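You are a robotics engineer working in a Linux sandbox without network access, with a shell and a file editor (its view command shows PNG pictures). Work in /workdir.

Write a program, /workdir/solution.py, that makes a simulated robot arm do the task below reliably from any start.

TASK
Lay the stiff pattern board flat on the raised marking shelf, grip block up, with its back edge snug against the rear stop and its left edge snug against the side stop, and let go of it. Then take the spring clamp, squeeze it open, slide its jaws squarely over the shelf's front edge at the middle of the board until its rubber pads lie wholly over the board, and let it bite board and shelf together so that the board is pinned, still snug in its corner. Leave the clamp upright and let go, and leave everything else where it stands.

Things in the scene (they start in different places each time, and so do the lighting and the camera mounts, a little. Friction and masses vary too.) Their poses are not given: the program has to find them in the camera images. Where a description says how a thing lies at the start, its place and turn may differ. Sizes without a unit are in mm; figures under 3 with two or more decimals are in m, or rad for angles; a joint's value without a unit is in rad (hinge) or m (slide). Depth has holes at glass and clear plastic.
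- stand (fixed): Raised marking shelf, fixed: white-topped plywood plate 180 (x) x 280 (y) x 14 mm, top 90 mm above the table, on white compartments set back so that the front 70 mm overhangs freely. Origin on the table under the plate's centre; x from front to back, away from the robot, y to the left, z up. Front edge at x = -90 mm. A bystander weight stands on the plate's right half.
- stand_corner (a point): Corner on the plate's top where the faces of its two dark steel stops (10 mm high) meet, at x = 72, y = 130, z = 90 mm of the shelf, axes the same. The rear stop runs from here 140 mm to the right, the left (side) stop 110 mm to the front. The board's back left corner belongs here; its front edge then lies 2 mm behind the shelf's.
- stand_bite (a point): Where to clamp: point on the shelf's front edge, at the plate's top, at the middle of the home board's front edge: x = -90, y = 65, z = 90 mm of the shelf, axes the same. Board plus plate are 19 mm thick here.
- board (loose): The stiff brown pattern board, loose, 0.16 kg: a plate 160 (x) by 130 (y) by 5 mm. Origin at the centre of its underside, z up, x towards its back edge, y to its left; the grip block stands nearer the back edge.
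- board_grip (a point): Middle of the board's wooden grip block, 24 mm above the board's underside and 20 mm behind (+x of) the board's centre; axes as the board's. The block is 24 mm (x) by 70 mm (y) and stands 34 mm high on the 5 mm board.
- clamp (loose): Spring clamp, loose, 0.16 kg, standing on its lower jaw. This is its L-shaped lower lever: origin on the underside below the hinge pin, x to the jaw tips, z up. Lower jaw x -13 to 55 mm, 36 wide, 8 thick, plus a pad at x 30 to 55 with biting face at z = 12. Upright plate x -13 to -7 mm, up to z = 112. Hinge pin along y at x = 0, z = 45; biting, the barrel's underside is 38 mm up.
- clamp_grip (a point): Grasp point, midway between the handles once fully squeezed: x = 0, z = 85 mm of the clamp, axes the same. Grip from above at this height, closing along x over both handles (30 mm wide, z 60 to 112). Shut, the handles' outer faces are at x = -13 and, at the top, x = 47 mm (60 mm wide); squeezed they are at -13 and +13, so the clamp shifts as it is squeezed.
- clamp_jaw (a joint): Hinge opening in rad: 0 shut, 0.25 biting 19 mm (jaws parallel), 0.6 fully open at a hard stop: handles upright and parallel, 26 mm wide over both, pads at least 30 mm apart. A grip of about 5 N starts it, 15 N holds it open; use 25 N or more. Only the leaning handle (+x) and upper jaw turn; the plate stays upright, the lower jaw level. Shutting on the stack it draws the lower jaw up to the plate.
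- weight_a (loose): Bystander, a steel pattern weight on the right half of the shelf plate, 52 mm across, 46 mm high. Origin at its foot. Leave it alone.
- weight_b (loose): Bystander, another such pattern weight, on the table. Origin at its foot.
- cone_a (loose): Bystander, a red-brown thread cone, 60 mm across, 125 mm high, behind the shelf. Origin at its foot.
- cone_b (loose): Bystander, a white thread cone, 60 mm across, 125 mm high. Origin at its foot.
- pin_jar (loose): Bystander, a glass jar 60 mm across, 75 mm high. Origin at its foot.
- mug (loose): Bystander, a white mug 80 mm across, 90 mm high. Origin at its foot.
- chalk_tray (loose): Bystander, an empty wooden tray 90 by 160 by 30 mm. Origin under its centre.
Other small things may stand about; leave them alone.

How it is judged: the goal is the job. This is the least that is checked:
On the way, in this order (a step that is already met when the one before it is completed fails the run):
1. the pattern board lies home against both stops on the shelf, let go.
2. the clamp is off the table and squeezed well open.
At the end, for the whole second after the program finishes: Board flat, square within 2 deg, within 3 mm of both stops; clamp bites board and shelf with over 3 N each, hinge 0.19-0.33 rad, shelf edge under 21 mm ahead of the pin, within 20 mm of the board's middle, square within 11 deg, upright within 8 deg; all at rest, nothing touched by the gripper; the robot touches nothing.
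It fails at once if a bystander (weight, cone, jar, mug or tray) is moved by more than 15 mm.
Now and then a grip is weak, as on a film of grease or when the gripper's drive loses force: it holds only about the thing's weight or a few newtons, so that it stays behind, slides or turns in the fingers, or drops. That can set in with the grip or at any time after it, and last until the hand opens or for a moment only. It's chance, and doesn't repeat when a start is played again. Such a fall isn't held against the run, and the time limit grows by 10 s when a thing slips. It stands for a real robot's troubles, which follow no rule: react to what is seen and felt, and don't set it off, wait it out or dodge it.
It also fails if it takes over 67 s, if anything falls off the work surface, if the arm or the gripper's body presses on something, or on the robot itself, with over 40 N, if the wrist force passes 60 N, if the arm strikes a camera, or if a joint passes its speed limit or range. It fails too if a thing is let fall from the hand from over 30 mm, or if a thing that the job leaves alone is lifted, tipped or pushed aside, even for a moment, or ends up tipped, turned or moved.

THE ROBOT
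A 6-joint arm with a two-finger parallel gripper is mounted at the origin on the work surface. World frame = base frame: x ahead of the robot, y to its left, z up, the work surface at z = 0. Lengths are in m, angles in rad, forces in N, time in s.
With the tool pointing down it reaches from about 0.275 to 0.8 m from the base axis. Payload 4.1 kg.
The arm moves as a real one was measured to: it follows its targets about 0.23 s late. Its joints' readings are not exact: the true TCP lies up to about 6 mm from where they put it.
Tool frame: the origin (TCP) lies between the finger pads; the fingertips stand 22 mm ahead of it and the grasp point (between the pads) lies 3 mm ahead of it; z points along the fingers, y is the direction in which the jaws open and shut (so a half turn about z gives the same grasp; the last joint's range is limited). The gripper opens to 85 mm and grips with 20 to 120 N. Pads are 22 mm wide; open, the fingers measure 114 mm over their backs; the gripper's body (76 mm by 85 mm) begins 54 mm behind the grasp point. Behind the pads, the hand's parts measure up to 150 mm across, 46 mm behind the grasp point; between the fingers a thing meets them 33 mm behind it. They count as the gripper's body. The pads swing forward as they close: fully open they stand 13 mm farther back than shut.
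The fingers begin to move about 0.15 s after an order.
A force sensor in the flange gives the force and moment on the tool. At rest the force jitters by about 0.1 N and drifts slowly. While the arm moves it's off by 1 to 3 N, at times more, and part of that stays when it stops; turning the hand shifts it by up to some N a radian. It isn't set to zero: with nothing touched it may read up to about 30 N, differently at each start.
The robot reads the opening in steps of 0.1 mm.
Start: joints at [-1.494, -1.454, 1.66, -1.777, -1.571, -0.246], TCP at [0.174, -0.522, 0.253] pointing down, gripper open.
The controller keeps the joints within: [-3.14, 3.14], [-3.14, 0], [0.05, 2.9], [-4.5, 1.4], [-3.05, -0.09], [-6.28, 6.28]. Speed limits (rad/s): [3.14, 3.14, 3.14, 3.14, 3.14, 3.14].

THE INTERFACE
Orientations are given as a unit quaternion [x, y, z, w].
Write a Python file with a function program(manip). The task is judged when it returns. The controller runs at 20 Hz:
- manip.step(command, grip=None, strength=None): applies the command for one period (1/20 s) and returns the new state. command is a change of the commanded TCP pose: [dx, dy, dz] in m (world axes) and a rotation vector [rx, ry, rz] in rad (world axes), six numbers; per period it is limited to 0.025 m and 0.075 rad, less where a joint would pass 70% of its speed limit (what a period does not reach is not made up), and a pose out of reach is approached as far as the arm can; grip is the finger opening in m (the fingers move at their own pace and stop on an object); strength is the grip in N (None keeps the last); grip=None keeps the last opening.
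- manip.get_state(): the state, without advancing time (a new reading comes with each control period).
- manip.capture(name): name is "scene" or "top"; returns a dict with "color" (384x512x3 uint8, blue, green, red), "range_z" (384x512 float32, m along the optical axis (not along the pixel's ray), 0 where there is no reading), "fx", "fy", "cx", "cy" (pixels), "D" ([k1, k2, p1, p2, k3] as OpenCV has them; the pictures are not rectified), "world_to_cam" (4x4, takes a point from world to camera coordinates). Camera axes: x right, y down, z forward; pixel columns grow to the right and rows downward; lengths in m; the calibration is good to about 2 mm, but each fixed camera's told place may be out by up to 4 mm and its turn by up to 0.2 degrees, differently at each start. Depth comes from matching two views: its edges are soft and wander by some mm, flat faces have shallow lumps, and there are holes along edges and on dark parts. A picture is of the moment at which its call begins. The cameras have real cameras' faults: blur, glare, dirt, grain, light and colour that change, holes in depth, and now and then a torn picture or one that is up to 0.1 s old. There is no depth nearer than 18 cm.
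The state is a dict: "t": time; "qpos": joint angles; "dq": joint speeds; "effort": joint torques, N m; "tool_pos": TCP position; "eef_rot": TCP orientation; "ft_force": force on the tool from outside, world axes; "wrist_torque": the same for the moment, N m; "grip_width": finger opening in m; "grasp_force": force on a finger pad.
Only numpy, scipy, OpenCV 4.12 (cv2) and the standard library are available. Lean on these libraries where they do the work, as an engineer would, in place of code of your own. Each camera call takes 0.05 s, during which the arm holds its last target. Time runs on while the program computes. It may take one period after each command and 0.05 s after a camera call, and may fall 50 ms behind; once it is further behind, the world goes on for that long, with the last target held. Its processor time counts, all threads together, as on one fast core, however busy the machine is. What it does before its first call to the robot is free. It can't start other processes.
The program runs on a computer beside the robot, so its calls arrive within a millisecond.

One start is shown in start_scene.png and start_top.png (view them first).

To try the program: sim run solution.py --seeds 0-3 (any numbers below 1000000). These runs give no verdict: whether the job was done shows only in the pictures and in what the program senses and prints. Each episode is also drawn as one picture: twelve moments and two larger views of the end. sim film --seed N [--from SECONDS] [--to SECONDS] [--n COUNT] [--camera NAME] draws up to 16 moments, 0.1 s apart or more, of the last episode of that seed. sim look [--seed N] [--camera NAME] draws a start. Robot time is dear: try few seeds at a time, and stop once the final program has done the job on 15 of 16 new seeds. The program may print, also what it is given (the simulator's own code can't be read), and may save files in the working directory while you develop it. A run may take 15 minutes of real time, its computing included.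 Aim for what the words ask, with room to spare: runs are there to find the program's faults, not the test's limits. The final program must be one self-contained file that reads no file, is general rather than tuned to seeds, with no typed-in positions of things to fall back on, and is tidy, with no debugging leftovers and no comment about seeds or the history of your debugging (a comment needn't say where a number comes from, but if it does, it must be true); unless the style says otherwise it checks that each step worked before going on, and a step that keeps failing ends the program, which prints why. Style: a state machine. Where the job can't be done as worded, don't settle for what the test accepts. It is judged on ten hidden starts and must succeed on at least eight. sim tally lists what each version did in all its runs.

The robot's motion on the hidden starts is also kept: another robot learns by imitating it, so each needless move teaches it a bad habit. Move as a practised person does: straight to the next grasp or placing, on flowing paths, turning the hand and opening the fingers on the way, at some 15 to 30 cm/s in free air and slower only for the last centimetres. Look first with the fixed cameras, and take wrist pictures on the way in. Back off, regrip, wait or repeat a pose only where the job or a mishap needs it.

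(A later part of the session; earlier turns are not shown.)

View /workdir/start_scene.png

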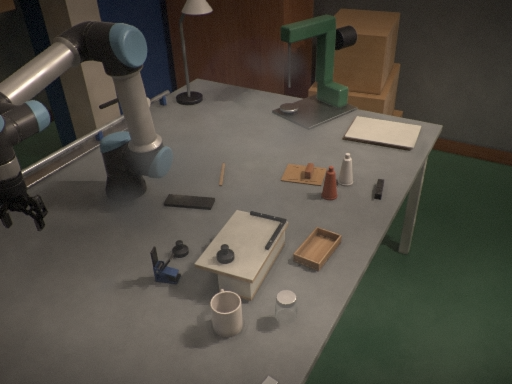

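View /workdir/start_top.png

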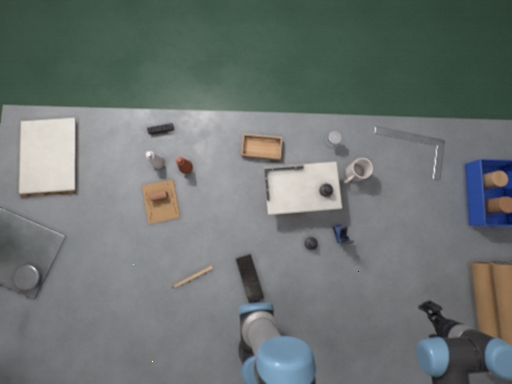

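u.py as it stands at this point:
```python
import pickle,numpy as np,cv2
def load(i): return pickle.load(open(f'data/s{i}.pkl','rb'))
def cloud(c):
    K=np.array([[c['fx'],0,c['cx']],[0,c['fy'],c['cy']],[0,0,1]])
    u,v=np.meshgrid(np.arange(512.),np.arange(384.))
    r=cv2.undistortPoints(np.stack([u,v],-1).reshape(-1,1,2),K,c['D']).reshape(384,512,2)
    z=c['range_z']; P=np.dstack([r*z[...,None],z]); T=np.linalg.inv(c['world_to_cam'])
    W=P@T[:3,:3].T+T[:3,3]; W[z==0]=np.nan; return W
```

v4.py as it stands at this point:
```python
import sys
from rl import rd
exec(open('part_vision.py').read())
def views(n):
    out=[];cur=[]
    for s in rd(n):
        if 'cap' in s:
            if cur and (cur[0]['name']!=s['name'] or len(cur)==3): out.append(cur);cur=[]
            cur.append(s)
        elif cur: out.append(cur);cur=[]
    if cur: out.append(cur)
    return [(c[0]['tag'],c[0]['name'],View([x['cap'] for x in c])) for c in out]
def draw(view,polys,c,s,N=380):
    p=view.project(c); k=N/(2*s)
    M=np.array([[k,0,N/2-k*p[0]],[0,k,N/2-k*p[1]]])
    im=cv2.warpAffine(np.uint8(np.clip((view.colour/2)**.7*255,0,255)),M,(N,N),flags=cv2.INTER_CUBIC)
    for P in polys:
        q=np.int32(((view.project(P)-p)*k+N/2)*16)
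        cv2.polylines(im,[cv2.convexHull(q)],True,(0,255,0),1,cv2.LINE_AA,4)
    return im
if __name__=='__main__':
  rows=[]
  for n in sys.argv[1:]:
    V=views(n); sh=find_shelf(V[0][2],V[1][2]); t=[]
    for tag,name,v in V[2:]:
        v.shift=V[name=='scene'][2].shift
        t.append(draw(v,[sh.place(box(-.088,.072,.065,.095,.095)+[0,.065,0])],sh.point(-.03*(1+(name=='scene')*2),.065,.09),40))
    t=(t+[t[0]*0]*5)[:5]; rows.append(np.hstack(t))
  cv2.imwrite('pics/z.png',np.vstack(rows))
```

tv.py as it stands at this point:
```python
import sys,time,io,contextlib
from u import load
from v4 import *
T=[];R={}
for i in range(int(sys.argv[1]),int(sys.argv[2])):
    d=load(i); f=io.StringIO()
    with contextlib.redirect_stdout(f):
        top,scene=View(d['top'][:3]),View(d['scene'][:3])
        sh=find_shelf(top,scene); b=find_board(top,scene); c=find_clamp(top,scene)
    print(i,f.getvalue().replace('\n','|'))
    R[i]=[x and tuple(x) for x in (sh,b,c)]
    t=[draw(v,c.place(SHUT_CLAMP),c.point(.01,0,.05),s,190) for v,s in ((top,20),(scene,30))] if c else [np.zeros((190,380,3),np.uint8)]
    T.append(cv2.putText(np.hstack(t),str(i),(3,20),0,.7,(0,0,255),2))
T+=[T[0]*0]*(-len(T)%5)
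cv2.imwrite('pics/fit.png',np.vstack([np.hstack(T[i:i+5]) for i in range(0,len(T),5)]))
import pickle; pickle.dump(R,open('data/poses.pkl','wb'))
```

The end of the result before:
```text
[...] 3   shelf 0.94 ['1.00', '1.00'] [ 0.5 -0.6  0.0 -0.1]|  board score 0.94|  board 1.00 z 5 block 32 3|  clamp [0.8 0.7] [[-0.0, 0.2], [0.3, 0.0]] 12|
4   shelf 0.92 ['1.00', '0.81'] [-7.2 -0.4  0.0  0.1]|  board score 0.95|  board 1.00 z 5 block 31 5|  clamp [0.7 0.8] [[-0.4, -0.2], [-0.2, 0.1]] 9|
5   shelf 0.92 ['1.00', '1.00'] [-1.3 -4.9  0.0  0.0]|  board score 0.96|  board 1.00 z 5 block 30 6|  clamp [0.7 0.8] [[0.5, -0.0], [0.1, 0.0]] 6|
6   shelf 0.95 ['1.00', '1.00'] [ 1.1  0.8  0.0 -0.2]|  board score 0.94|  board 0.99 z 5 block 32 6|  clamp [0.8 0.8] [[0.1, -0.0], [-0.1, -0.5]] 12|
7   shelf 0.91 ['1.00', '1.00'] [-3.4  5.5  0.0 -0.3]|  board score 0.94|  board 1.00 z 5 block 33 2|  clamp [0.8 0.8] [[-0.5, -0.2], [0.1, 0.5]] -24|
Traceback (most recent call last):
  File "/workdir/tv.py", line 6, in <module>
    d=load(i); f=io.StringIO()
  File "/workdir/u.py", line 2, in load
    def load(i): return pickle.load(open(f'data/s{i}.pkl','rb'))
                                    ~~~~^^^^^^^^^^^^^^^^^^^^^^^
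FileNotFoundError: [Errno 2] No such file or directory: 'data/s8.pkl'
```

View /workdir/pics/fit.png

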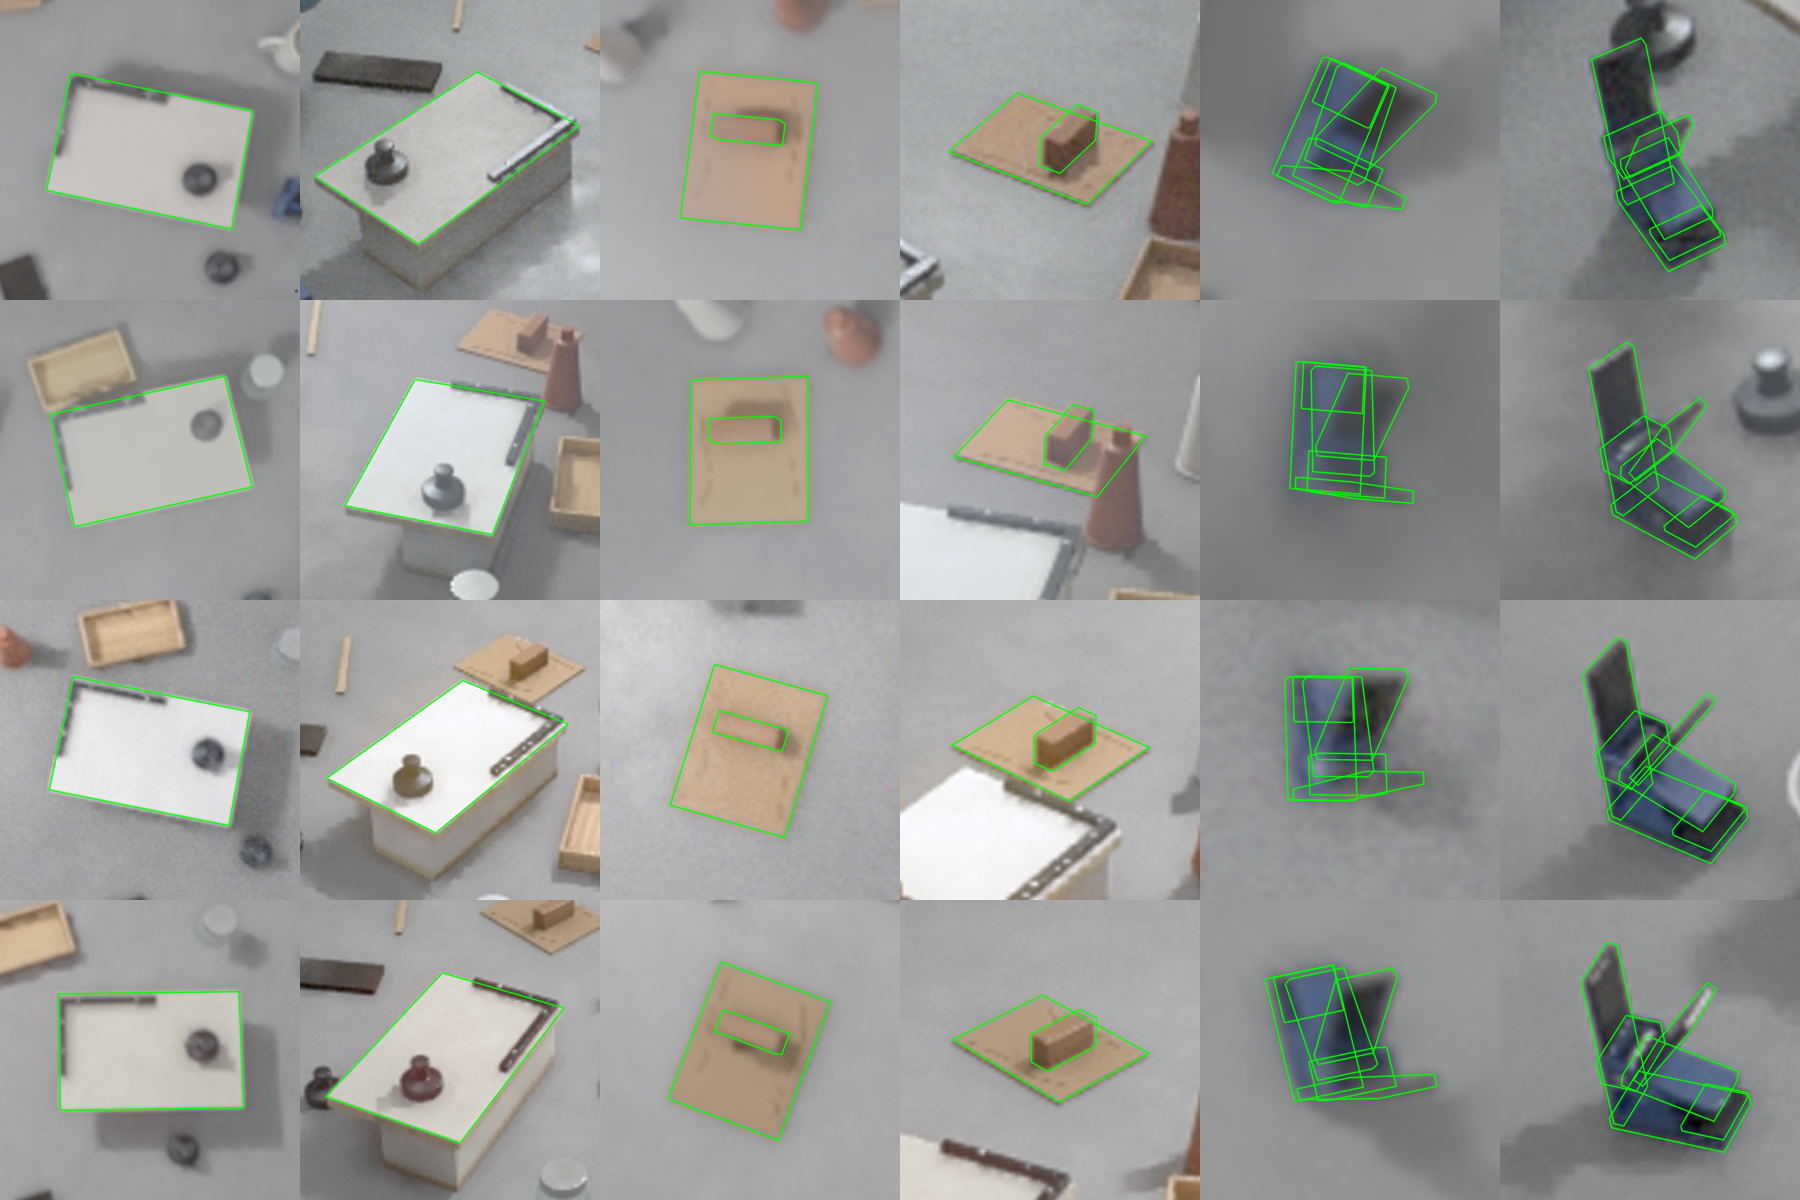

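```bash
cd /workdir; sed -i 's/^T=\[\];R={}/T=[];R={};np.set_printoptions(precision=2)/' tv.py; OMP_NUM_THREADS=1 python3 tv.py 9 49
```

View /workdir/pics/fit.png

```text
9   shelf 0.93 ['1.00', '0.96'] [-8.60  3.70  0.00 -0.00]|  board score 0.94|  board 1.00 z 5 block 34 4|  clamp [0.81 0.85] [[0.2, 0.0], [0.1, -0.2]] -12|
10   shelf 0.92 ['1.00', '1.00'] [ 4.00  5.80  0.00 -0.20]|  board score 1.00|  board 1.00 z 5 block 34 5|  clamp [0.77 0.74] [[-0.3, 0.1], [-0.0, 0.3]] 0|
11   shelf 0.92 ['0.83', '1.00'] [-0.30 -3.70  0.00  0.20]|  board score 0.91|  board 1.00 z 5 block 33 3|  clamp [0.87 0.85] [[0.1, -0.0], [0.0, -0.3]] -3|
12   shelf 0.92 ['1.00', '0.98'] [ 7.10 -8.90  0.00 -0.20]|  board score 0.95|  board 1.00 z 5 block 34 5|  clamp [0.74 0.84] [[-0.4, 0.1], [-0.1, 0.3]] 12|
13   shelf 0.93 ['1.00', '1.00'] [-4.60 -3.10  0.00 -0.20]|  board score 0.95|  board 0.97 z 5 block 33 3|  clamp [0.82 0.79] [[-0.1, -0.4], [-0.2, 0.2]] 6|
14   shelf 0.92 ['1.00', '0.96'] [-1.70  1.60  0.00 -0.20]|  board score 0.96|  board 1.00 z 5 block 34 5|  clamp [0.83 0.85] [[0.3, 0.1], [0.3, -0.2]] -39|
15   shelf 0.92 ['1.00', '1.00'] [ 2.20 -0.80  0.00 -0.20]|  board score 0.99|  board 1.00 z 5 block 35 4|  clamp [0.79 0.90] [[0.3, 0.1], [0.4, -0.3]] 15|
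16   shelf 0.93 ['1.00', '1.00'] [7.50 3.30 0.00 0.00]|  board score 0.95|  board 1.00 z 5 block 32 4|  clamp [0.78 0.85] [[0.1, 0.2], [0.2, 0.5]] 6|
17   shelf 0.93 ['1.00', '1.00'] [ 6.60 -7.80  0.00  0.00]|  board score 0.93|  board 1.00 z 5 block 32 2|  clamp [0.79 0.83] [[0.2, 0.2], [0.2, -0.0]] 0|
18   shelf 0.91 ['1.00', '0.99'] [ 5.80 -3.20  0.00 -0.50]|  board score 1.00|  board 1.00 z 5 block 33 4|  clamp [0.73 0.85] [[0.3, -0.0], [0.3, -0.5]] 15|
19   shelf 0.93 ['1.00', '1.00'] [-11.40   0.30   0.00  -0.20]|  board score 1.00|  board 1.00 z 5 block 34 2|  clamp [0.75 0.82] [[0.4, 0.2], [0.5, -0.1]] 3|
20   shelf 0.96 ['1.00', '1.00'] [ 5.20 -1.80  0.00  0.10]|  board score 0.97|  board 1.00 z 5 block 35 6|  clamp [0.79 0.87] [[0.3, -0.1], [0.0, 0.1]] -24|
21   shelf 0.92 ['1.00', '1.00'] [-5.90  1.90  0.00 -0.00]|  board score 0.96|  board 1.00 z 5 block 33 1|  clamp [0.74 0.73] [[0.6, 0.2], [0.4, -0.0]] 21|
22   shelf 0.94 ['0.98', '1.00'] [-1.40  3.80  0.00  0.00]|  board score 0.94|  board 1.00 z 5 block 36 6|  clamp [0.73 0.82] [[-0.0, 0.3], [0.2, 0.0]] -36|
23   shelf 0.93 ['1.00', '1.00'] [-0.70  1.10  0.00  0.10]|  board score 0.95|  board 1.00 z 5 block 34 4|  clamp [0.58 0.66] [[-0.3, 0.7], [0.6, 1.0]] -3|
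24   shelf 0.96 ['1.00', '0.97'] [  5.50 -11.90   0.00  -0.00]|  board score 0.95|  board 1.00 z 5 block 35 5|  clamp [0.75 0.62] [[-0.3, 0.5], [0.3, 0.3]] 12|
25   shelf 0.94 ['1.00', '1.00'] [ 5.20 -6.80  0.00 -0.40]|  board score 0.95|  board 1.00 z 5 block 33 6|  clamp [0.73 0.85] [[-0.4, -0.1], [-0.1, 0.2]] 33|
26   shelf 0.91 ['1.00', '1.00'] [4.60 0.90 0.00 0.00]|  board score 0.96|  board 1.00 z 5 block 34 5|  clamp [0.81 0.78] [[-0.1, -0.1], [-0.4, -0.5]] 9|
27   shelf 0.92 ['1.00', '1.00'] [ 2.10 -0.00  0.00 -0.30]|  board score 0.95|  board 1.00 z 5 block 32 3|  clamp [0.72 0.74] [[0.4, 0.5], [0.3, -0.4]] -6|
28   shelf 0.92 ['1.00', '1.00'] [ 3.00 -0.40  0.00 -0.30]|  board score 0.96|  board 1.00 z 5 block 35 4|  clamp [0.74 0.79] [[-0.2, -0.3], [-0.1, 0.6]] 39|
29   shelf 0.92 ['1.00', '1.00'] [ 7.30 -4.20  0.00 -0.20]|  board score 0.99|  board 1.00 z 5 block 34 5|  clamp [0.82 0.82] [[-0.4, 0.1], [-0.1, 0.0]] 27|
30   shelf 0.95 ['1.00', '1.00'] [11.40 -2.00  0.00 -0.50]|  board score 0.99|  board 1.00 z 5 block 35 7|  clamp [0.76 0.86] [[0.5, 0.1], [0.4, 0.1]] 6|
31   shelf 0.95 ['0.95', '1.00'] [-9.10 -0.70  0.00  0.00]|  board score 0.95|  board 0.98 z 5 block 35 4|  clamp [0.72 0.74] [[-0.2, -0.2], [-0.5, 0.3]] 33|
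32   shelf 0.93 ['1.00', '1.00'] [-0.90 -8.00  0.00  0.00]|  board score 0.92|  board 0.92 z 5 block 33 5|  clamp [0.80 0.84] [[0.1, 0.1], [0.2, 0.2]] 0|
33   shelf 0.92 ['1.00', '1.00'] [ 1.50  0.90  0.00 -0.10]|  board score 0.99|  board 1.00 z 5 block 35 3|  clamp [0.78 0.78] [[-0.8, 0.4], [-0.0, 0.4]] -36|
34   shelf 0.94 ['1.00', '1.00'] [-3.70  2.50  0.00 -0.30]|  board score 0.95|  board 1.00 z 5 block 35 2|  clamp [0.67 0.58] [[0.9, 0.2], [0.7, 0.0]] 9|
35   shelf 0.92 ['0.95', '0.92'] [ 2.90 -7.10  0.00 -0.20]|  board score 0.97|  board 1.00 z 5 block 33 5|  clamp [0.79 0.76] [[-0.0, -0.1], [-0.2, -0.4]] -18|
36   shelf 0.95 ['1.00', '1.00'] [ 5.50  5.70  0.00 -0.30]|  board score 0.95|  board 1.00 z 5 block 32 4|  clamp [0.72 0.75] [[-0.1, 0.2], [0.1, 0.3]] -24|
37   shelf 0.92 ['1.00', '0.98'] [ 3.20 -4.40  0.00 -0.40]|  board score 0.95|  board 1.00 z 5 block 32 4|  clamp [0.81 0.80] [[0.0, -0.3], [-0.2, -0.1]] -9|
38   shelf 0.95 ['1.00', '1.00'] [-2.10 -8.30  0.00 -0.40]|  board score 0.94|  board 1.00 z 5 block 31 2|  clamp [0.71 0.80] [[1.0, 0.1], [0.7, 0.2]] -21|
39   shelf 0.93 ['1.00', '1.00'] [ 6.80  1.50  0.00 -0.50]|  board score 0.98|  board 1.00 z 5 block 34 4|  clamp [0.74 0.84] [[-0.2, 0.4], [0.4, 0.1]] 12|
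40   shelf 0.92 ['1.00', '0.99'] [-1.20 13.60  0.00  0.10]|  board score 0.95|  board 1.00 z 5 block 35 8|  clamp [0.81 0.65] [[0.2, 0.3], [0.0, -0.2]] -36|
41   shelf 0.92 ['1.00', '1.00'] [ 5.30  4.60  0.00 -0.30]|  board score 0.95|  board 1.00 z 5 block 33 6|  clamp [0.78 0.78] [[0.2, 0.1], [0.3, 0.1]] 0|
42   shelf 0.93 ['1.00', '1.00'] [ 1.90 -1.20  0.00 -0.30]|  board score 0.99|  board 1.00 z 5 block 35 4|  clamp [0.68 0.82] [[-0.2, -0.0], [0.0, 0.3]] 30|
43   shelf 0.92 ['1.00', '0.96'] [-2.00  6.10  0.00 -0.10]|  board score 0.94|  board 1.00 z 5 block 34 4|  clamp [0.81 0.68] [[-0.1, -0.1], [-0.3, 0.2]] 21|
44   shelf 0.92 ['1.00', '0.97'] [-1.00  1.30  0.00 -0.10]|  board score 0.95|  board 1.00 z 5 block 36 6|  clamp [0.73 0.77] [[-0.7, 0.1], [-0.1, 0.6]] 3|
45   shelf 0.92 ['1.00', '1.00'] [-11.10   5.00   0.00  -0.00]|  board score 0.98|  board 1.00 z 5 block 34 7|  clamp [0.72 0.84] [[0.1, -0.2], [0.0, 0.3]] 21|
46   shelf 0.94 ['1.00', '0.95'] [ 0.20  0.10  0.00 -0.10]|  board score 0.94|  board 1.00 z 5 block 34 6|  clamp [0.84 0.81] [[-0.2, -0.1], [-0.1, 0.2]] 3|
47   shelf 0.93 ['1.00', '1.00'] [ -3.20 -10.20   0.00   0.10]|  board score 0.95|  board 1.00 z 5 block 35 3|  clamp [0.77 0.69] [[-0.1, 0.3], [0.6, 0.9]] 3|
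48   shelf 0.92 ['1.00', '1.00'] [-1.90  0.70  0.00  0.10]|  board score 0.97|  board 1.00 z 5 block 33 7|  clamp [0.81 0.74] [[0.2, -0.1], [0.0, -0.3]] -27|
```

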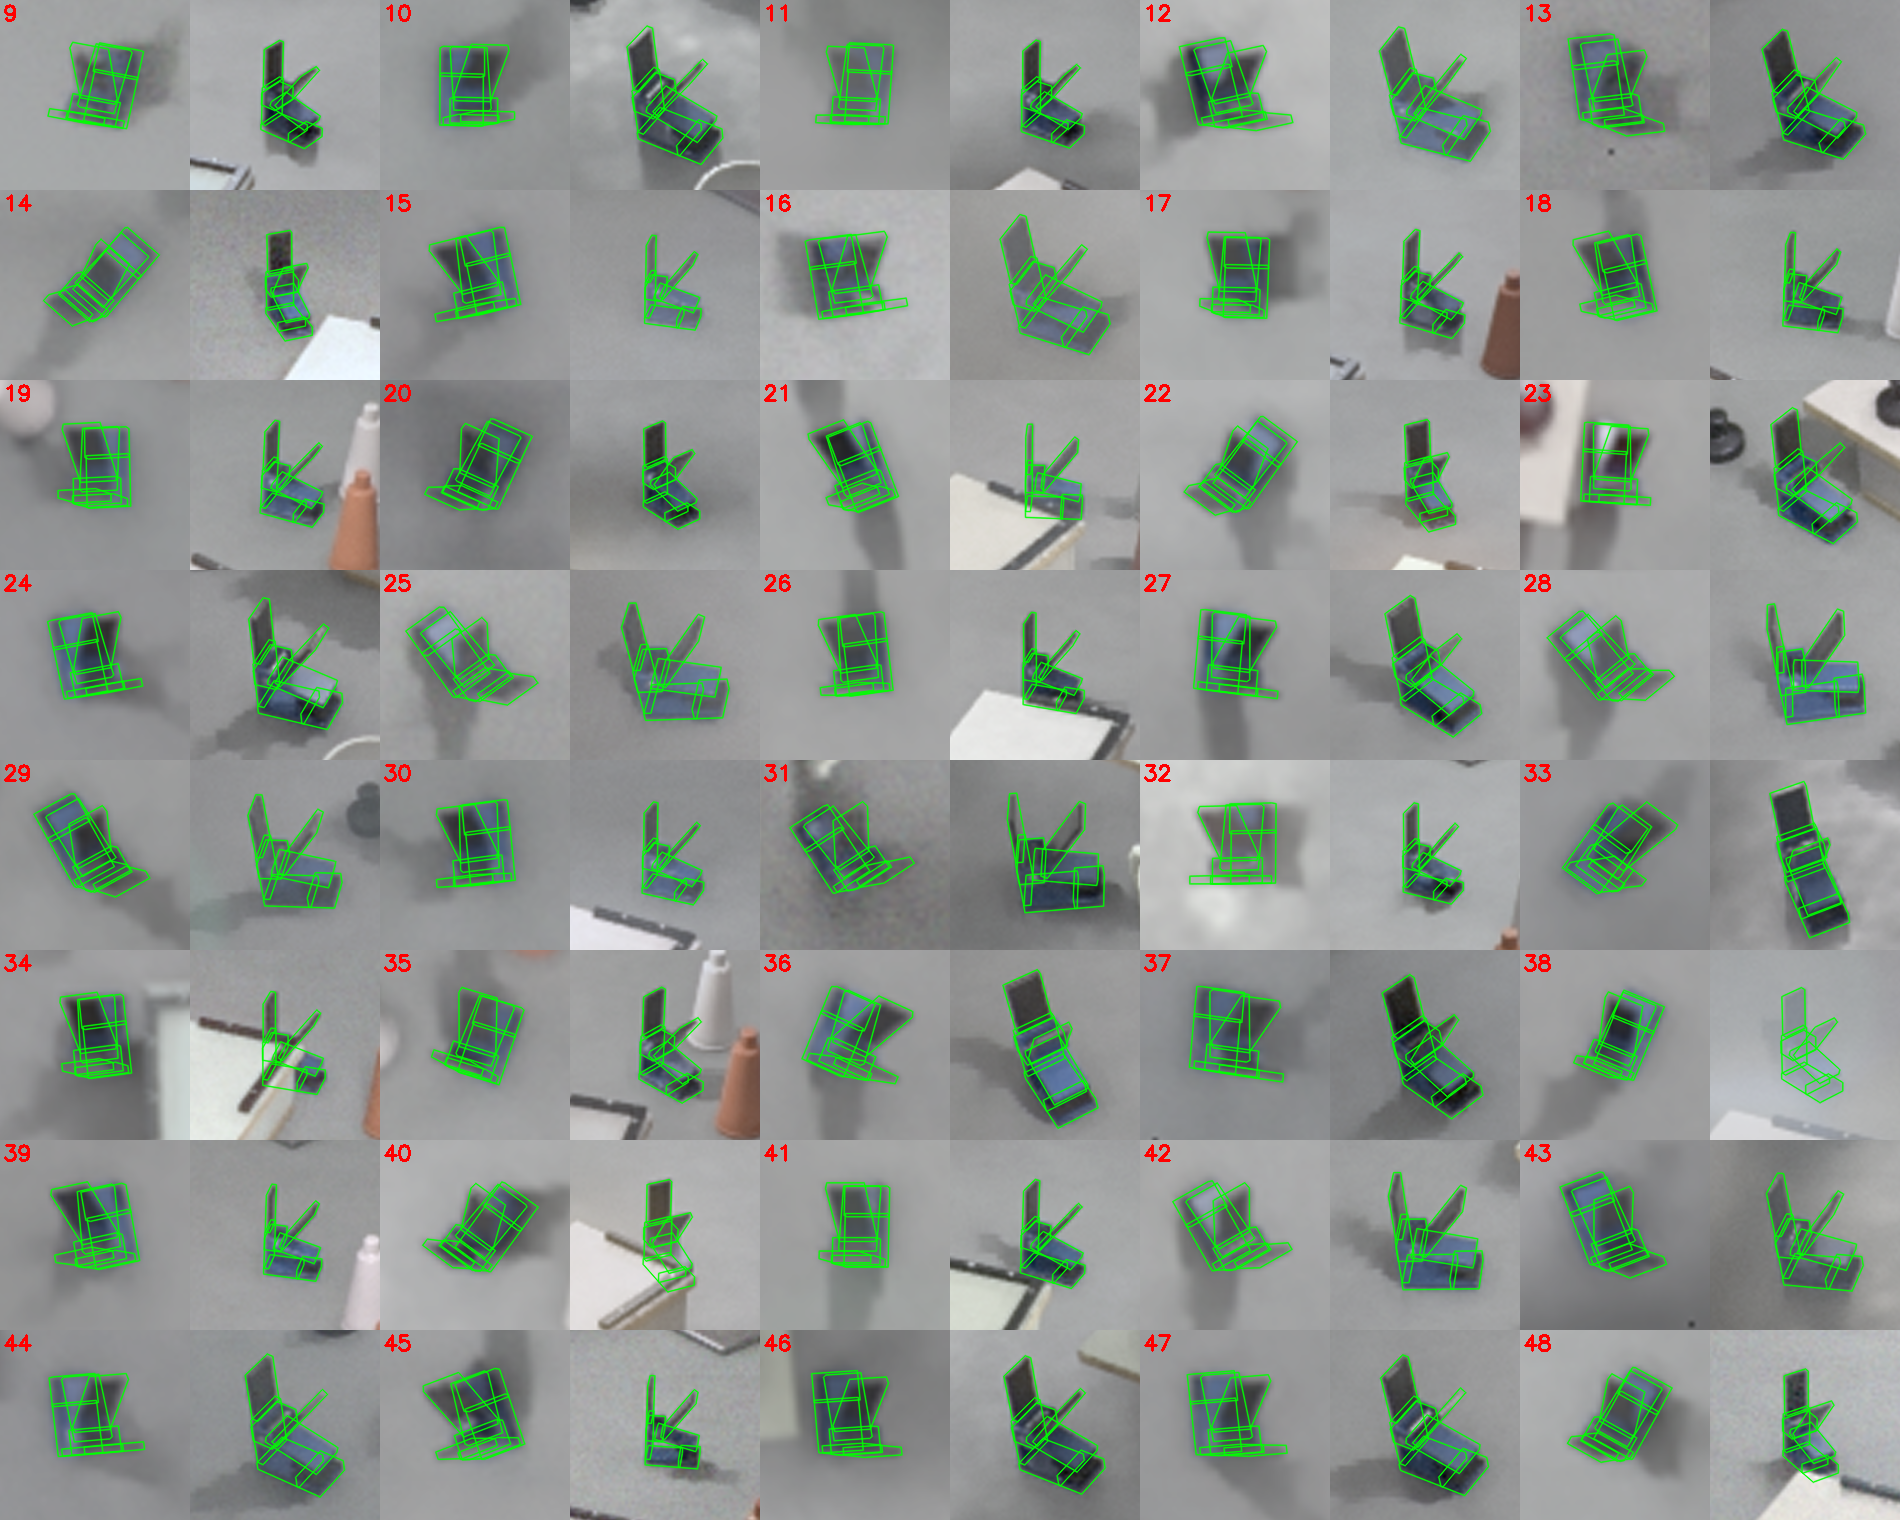

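```bash
cd /workdir; cat > sweep.py <<'E'
import pickle,io,contextlib
from u import load,cloud
exec(open('part_vision.py').read()+open('part_arm.py').read()+open('part_job.py').read())
R=pickle.load(open('data/poses.pkl','rb'))
class M:
    def __init__(s,p,yaw): s.c=np.r_[p,yaw]; s.a=s.c.copy(); s.h=[s.c.copy()]*2; s.tr=[]; s.t=0; s.w=.024
    def get_state(s): return dict(tool_pos=s.a[:3].copy(),eef_rot=Rotation.from_euler('xz',[np.pi,s.a[3]+np.pi/2]).as_quat(),grip_width=s.w,ft_force=np.zeros(3),grasp_force=20,t=s.t)
    def step(s,c,g,st):
        s.c=s.c+c[[0,1,2,5]]; s.h=s.h[1:]+[s.c]; s.a=s.a+.23*(s.h[0]-s.a); s.t+=.05; s.tr.append(s.a.copy()); return s.get_state()
def dist(P,tr,boxes):
    best=(9,None)
    for a in tr:
        L=Pose(*a).local(P[np.hypot(*(P-a[:3])[:,:2].T)<.2])
        if not len(L): continue
        for k,(lo,hi) in enumerate(boxes):
            d=np.linalg.norm(np.maximum(np.maximum(lo-L,L-hi),0),axis=1)
            if d.min()<best[0]: best=(d.min(),k,Pose(*a).point(*L[d.argmin()])[2])
    return '%3.0f(%s,z%.0f)'%(best[0]*1e3,best[1],best[2]*1e3) if best[1] is not None else '-'
A=np.array
hand=lambda w:[(A([-w/2-.015,-.014,-.02]),A([w/2+.015,.014,.04])),(A([-.075,-.02,.03]),A([.075,.02,.09])),(A([-.043,-.04,.05]),A([.043,.04,.3]))]
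for i,(sh,b,c) in R.items():
    sh,b,c=Pose(*sh),Pose(*b),Pose(*c); d=load(i)
    t=View(d['top']); W=cloud(dict(d['top'][0],range_z=t.depth)).reshape(-1,3); W=W[(W[:,2]>.02)&(W[:,2]<.14)&(W[:,0]>.27)]
    L=sh.local(W); W=W[~((abs(L[:,0])<.11)&(abs(L[:,1])<.16)&(W[:,2]<.112))]
    S=sh.point(*np.meshgrid(np.linspace(-.09,.09,37),np.linspace(-.14,.14,57),[.076,.09])).reshape(-1,3)
    nb=W[np.abs(b.local(W)[:,:2]).max(1)>.075]; L=c.local(W); nc=W[~((abs(L[:,0]-.02)<.05)&(abs(L[:,1])<.032))]
    m=M(b.point(.02,0,.034),b.yaw); j=Job(m); j.shelf,j.board,j.clamp=sh,b,c
    with contextlib.redirect_stdout(io.StringIO()):
        try: j.lay_board()
        except Mishap: pass
    tr=[a for a in m.tr if np.hypot(*(sh.local(a[:3])[:2]-[0,.054]))>.02]
    o=['board',dist(np.vstack([nb,S]),tr,[(A([-.1,-.065,-.034]),A([.06,.065,-.029]))]+hand(.024))]
    m=M(sh.point(.012,.065,.124),sh.yaw); j=Job(m); j.shelf,j.board,j.clamp=sh,b,c; j.board_home=True; j.reach_clamp(); j.arm.settle()
    nbc=nc[np.abs(b.local(nc)[:,:2]).max(1)>.075]
    o+=['reach',dist(np.vstack([nbc,S]),m.tr[12:],hand(.085))]; m.tr=[]
    j.carry_clamp(); j.arm.settle(); tr=m.tr
    o+=['carry',dist(nbc,tr[8:],[(A([-.013,-.018,-.11]),A([.057,.018,0]))]+hand(.026)),dist(S,tr[6:],[(A([-.013,-.018,-.11]),A([.057,.018,0]))])]
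    print(i,*o,np.round(sh.local(c.point())[:2]*1e3),round(np.degrees(c.yaw-sh.yaw)),'r',round(np.hypot(*j.jaws_at(.093)[:2]),3))
E
python3 sweep.py
```

```text
9 board  27(0,z134) reach  30(0,z45) carry  14(0,z24)  16(0,z76) [ 37. 378.] -19 r 0.344
10 board  48(0,z90) reach  35(0,z40) carry  14(0,z21)  16(0,z76) [  70. -346.] 9 r 0.401
11 board  24(0,z136) reach  33(0,z42) carry  14(0,z21)  16(0,z76) [-221.  313.] 9 r 0.448
12 board  64(0,z90) reach  34(0,z40) carry  16(0,z26)  16(0,z76) [-118. -531.] 20 r 0.46
13 board  63(0,z90) reach  34(0,z42) carry  14(0,z24)  16(0,z76) [-141. -417.] 12 r 0.361
14 board  27(0,z134) reach  40(0,z28) carry  40(0,z25)  16(0,z76) [-192.  256.] -48 r 0.437
15 board  15(2,z66) reach  45(0,z34) carry  16(0,z25)  16(0,z76) [-227.  464.] 26 r 0.352
16 board  63(0,z90) reach  24(0,z53) carry  16(0,z45)  16(0,z76) [ -67. -330.] 10 r 0.442
17 board  24(0,z134) reach  34(1,z106) carry  14(0,z22)  16(0,z76) [ 28. 371.] 3 r 0.361
18 board  24(0,z136) reach  27(1,z110) carry  15(0,z24)  16(0,z76) [-64. 401.] 25 r 0.373
19 board  25(0,z135) reach  39(0,z37) carry  19(0,z28)  16(0,z76) [-113.  386.] 14 r 0.448
20 board  22(0,z138) reach  24(0,z44) carry  33(0,z44)  16(0,z76) [-59. 439.] -24 r 0.347
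21 board  26(0,z135) reach  42(0,z31) carry  15(0,z31)  16(0,z76) [-47. 245.] 31 r 0.427
22 board   0(0,z21) reach  44(0,z26) carry  36(0,z26)  16(0,z76) [-178.  358.] -40 r 0.403
23 board  63(0,z90) reach  22(0,z90) carry  15(0,z38)   7(0,z76) [ -51. -186.] 7 r 0.379
24 board  47(0,z90) reach  39(0,z135) carry  17(0,z23)  16(0,z76) [  29. -315.] 12 r 0.333
25 board  60(0,z27) reach  16(0,z53) carry  15(0,z22)  16(0,z76) [-167. -295.] 36 r 0.377
26 board  26(0,z135) reach  39(0,z35) carry  14(0,z21)  16(0,z76) [-79. 279.] 4 r 0.427
27 board  47(0,z90) reach  31(0,z44) carry  14(0,z38)  16(0,z76) [-123. -429.] -2 r 0.421
28 board  64(0,z90) reach  12(0,z56) carry  29(0,z43)  16(0,z76) [ -27. -368.] 51 r 0.414
29 board  63(0,z90) reach  37(0,z137) carry  29(0,z41)  16(0,z76) [ -94. -304.] 33 r 0.34
30 board  26(0,z42) reach  43(0,z30) carry  15(0,z22)  16(0,z76) [-60. 348.] 4 r 0.354
31 board  64(0,z90) reach  26(0,z51) carry  16(0,z25)  16(0,z76) [ -63. -245.] 34 r 0.451
32 board   0(0,z76) reach  32(0,z43) carry  15(0,z25)  16(0,z76) [-168.  467.] 5 r 0.442
33 board  63(0,z90) reach  39(0,z135) carry   0(0,z20)  16(0,z76) [  33. -304.] -30 r 0.373
34 board  25(0,z136) reach  31(0,z90) carry  15(0,z28)  16(0,z76) [ 38. 189.] 5 r 0.362
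35 board  32(0,z130) reach  27(1,z104) carry  14(0,z24)  16(0,z76) [ 51. 336.] -29 r 0.45
36 board  34(2,z65) reach  30(0,z47) carry  15(0,z35)  16(0,z76) [-130. -468.] -22 r 0.384
37 board  48(0,z26) reach  36(0,z40) carry  14(0,z22)  16(0,z76) [-181. -296.] -14 r 0.345
38 board  25(0,z136) reach  36(0,z38) carry  14(0,z25)  16(0,z76) [-104.  351.] -24 r 0.416
39 board  20(0,z134) reach  37(0,z37) carry  16(0,z21)  16(0,z76) [-141.  528.] 17 r 0.452
40 board  23(0,z138) reach  44(0,z29) carry  21(0,z26)  16(0,z76) [-40. 241.] -25 r 0.39
41 board  27(0,z133) reach  67(0,z90) carry 102(2,z114)  16(0,z76) [ 24. 295.] -8 r 0.355
42 board  64(0,z90) reach  33(0,z40) carry  14(0,z40)  16(0,z76) [-139. -241.] 25 r 0.424
43 board  64(0,z90) reach  30(0,z45) carry  19(0,z21)  16(0,z76) [-235. -245.] 12 r 0.372
44 board  35(0,z30) reach  41(0,z33) carry  15(0,z21)  16(0,z76) [-197. -262.] -9 r 0.453
45 board  27(0,z134) reach  36(0,z43) carry  16(0,z21)  16(0,z76) [-27. 430.] 13 r 0.358
46 board  63(0,z90) reach  37(0,z137) carry  17(0,z27)  16(0,z76) [ -97. -200.] 0 r 0.339
47 board  28(0,z20) reach  36(0,z138) carry  16(0,z33)  16(0,z76) [ -66. -452.] 13 r 0.449
48 board  27(0,z134) reach  38(0,z34) carry  15(0,z25)  16(0,z76) [-161.  290.] -32 r 0.428
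```

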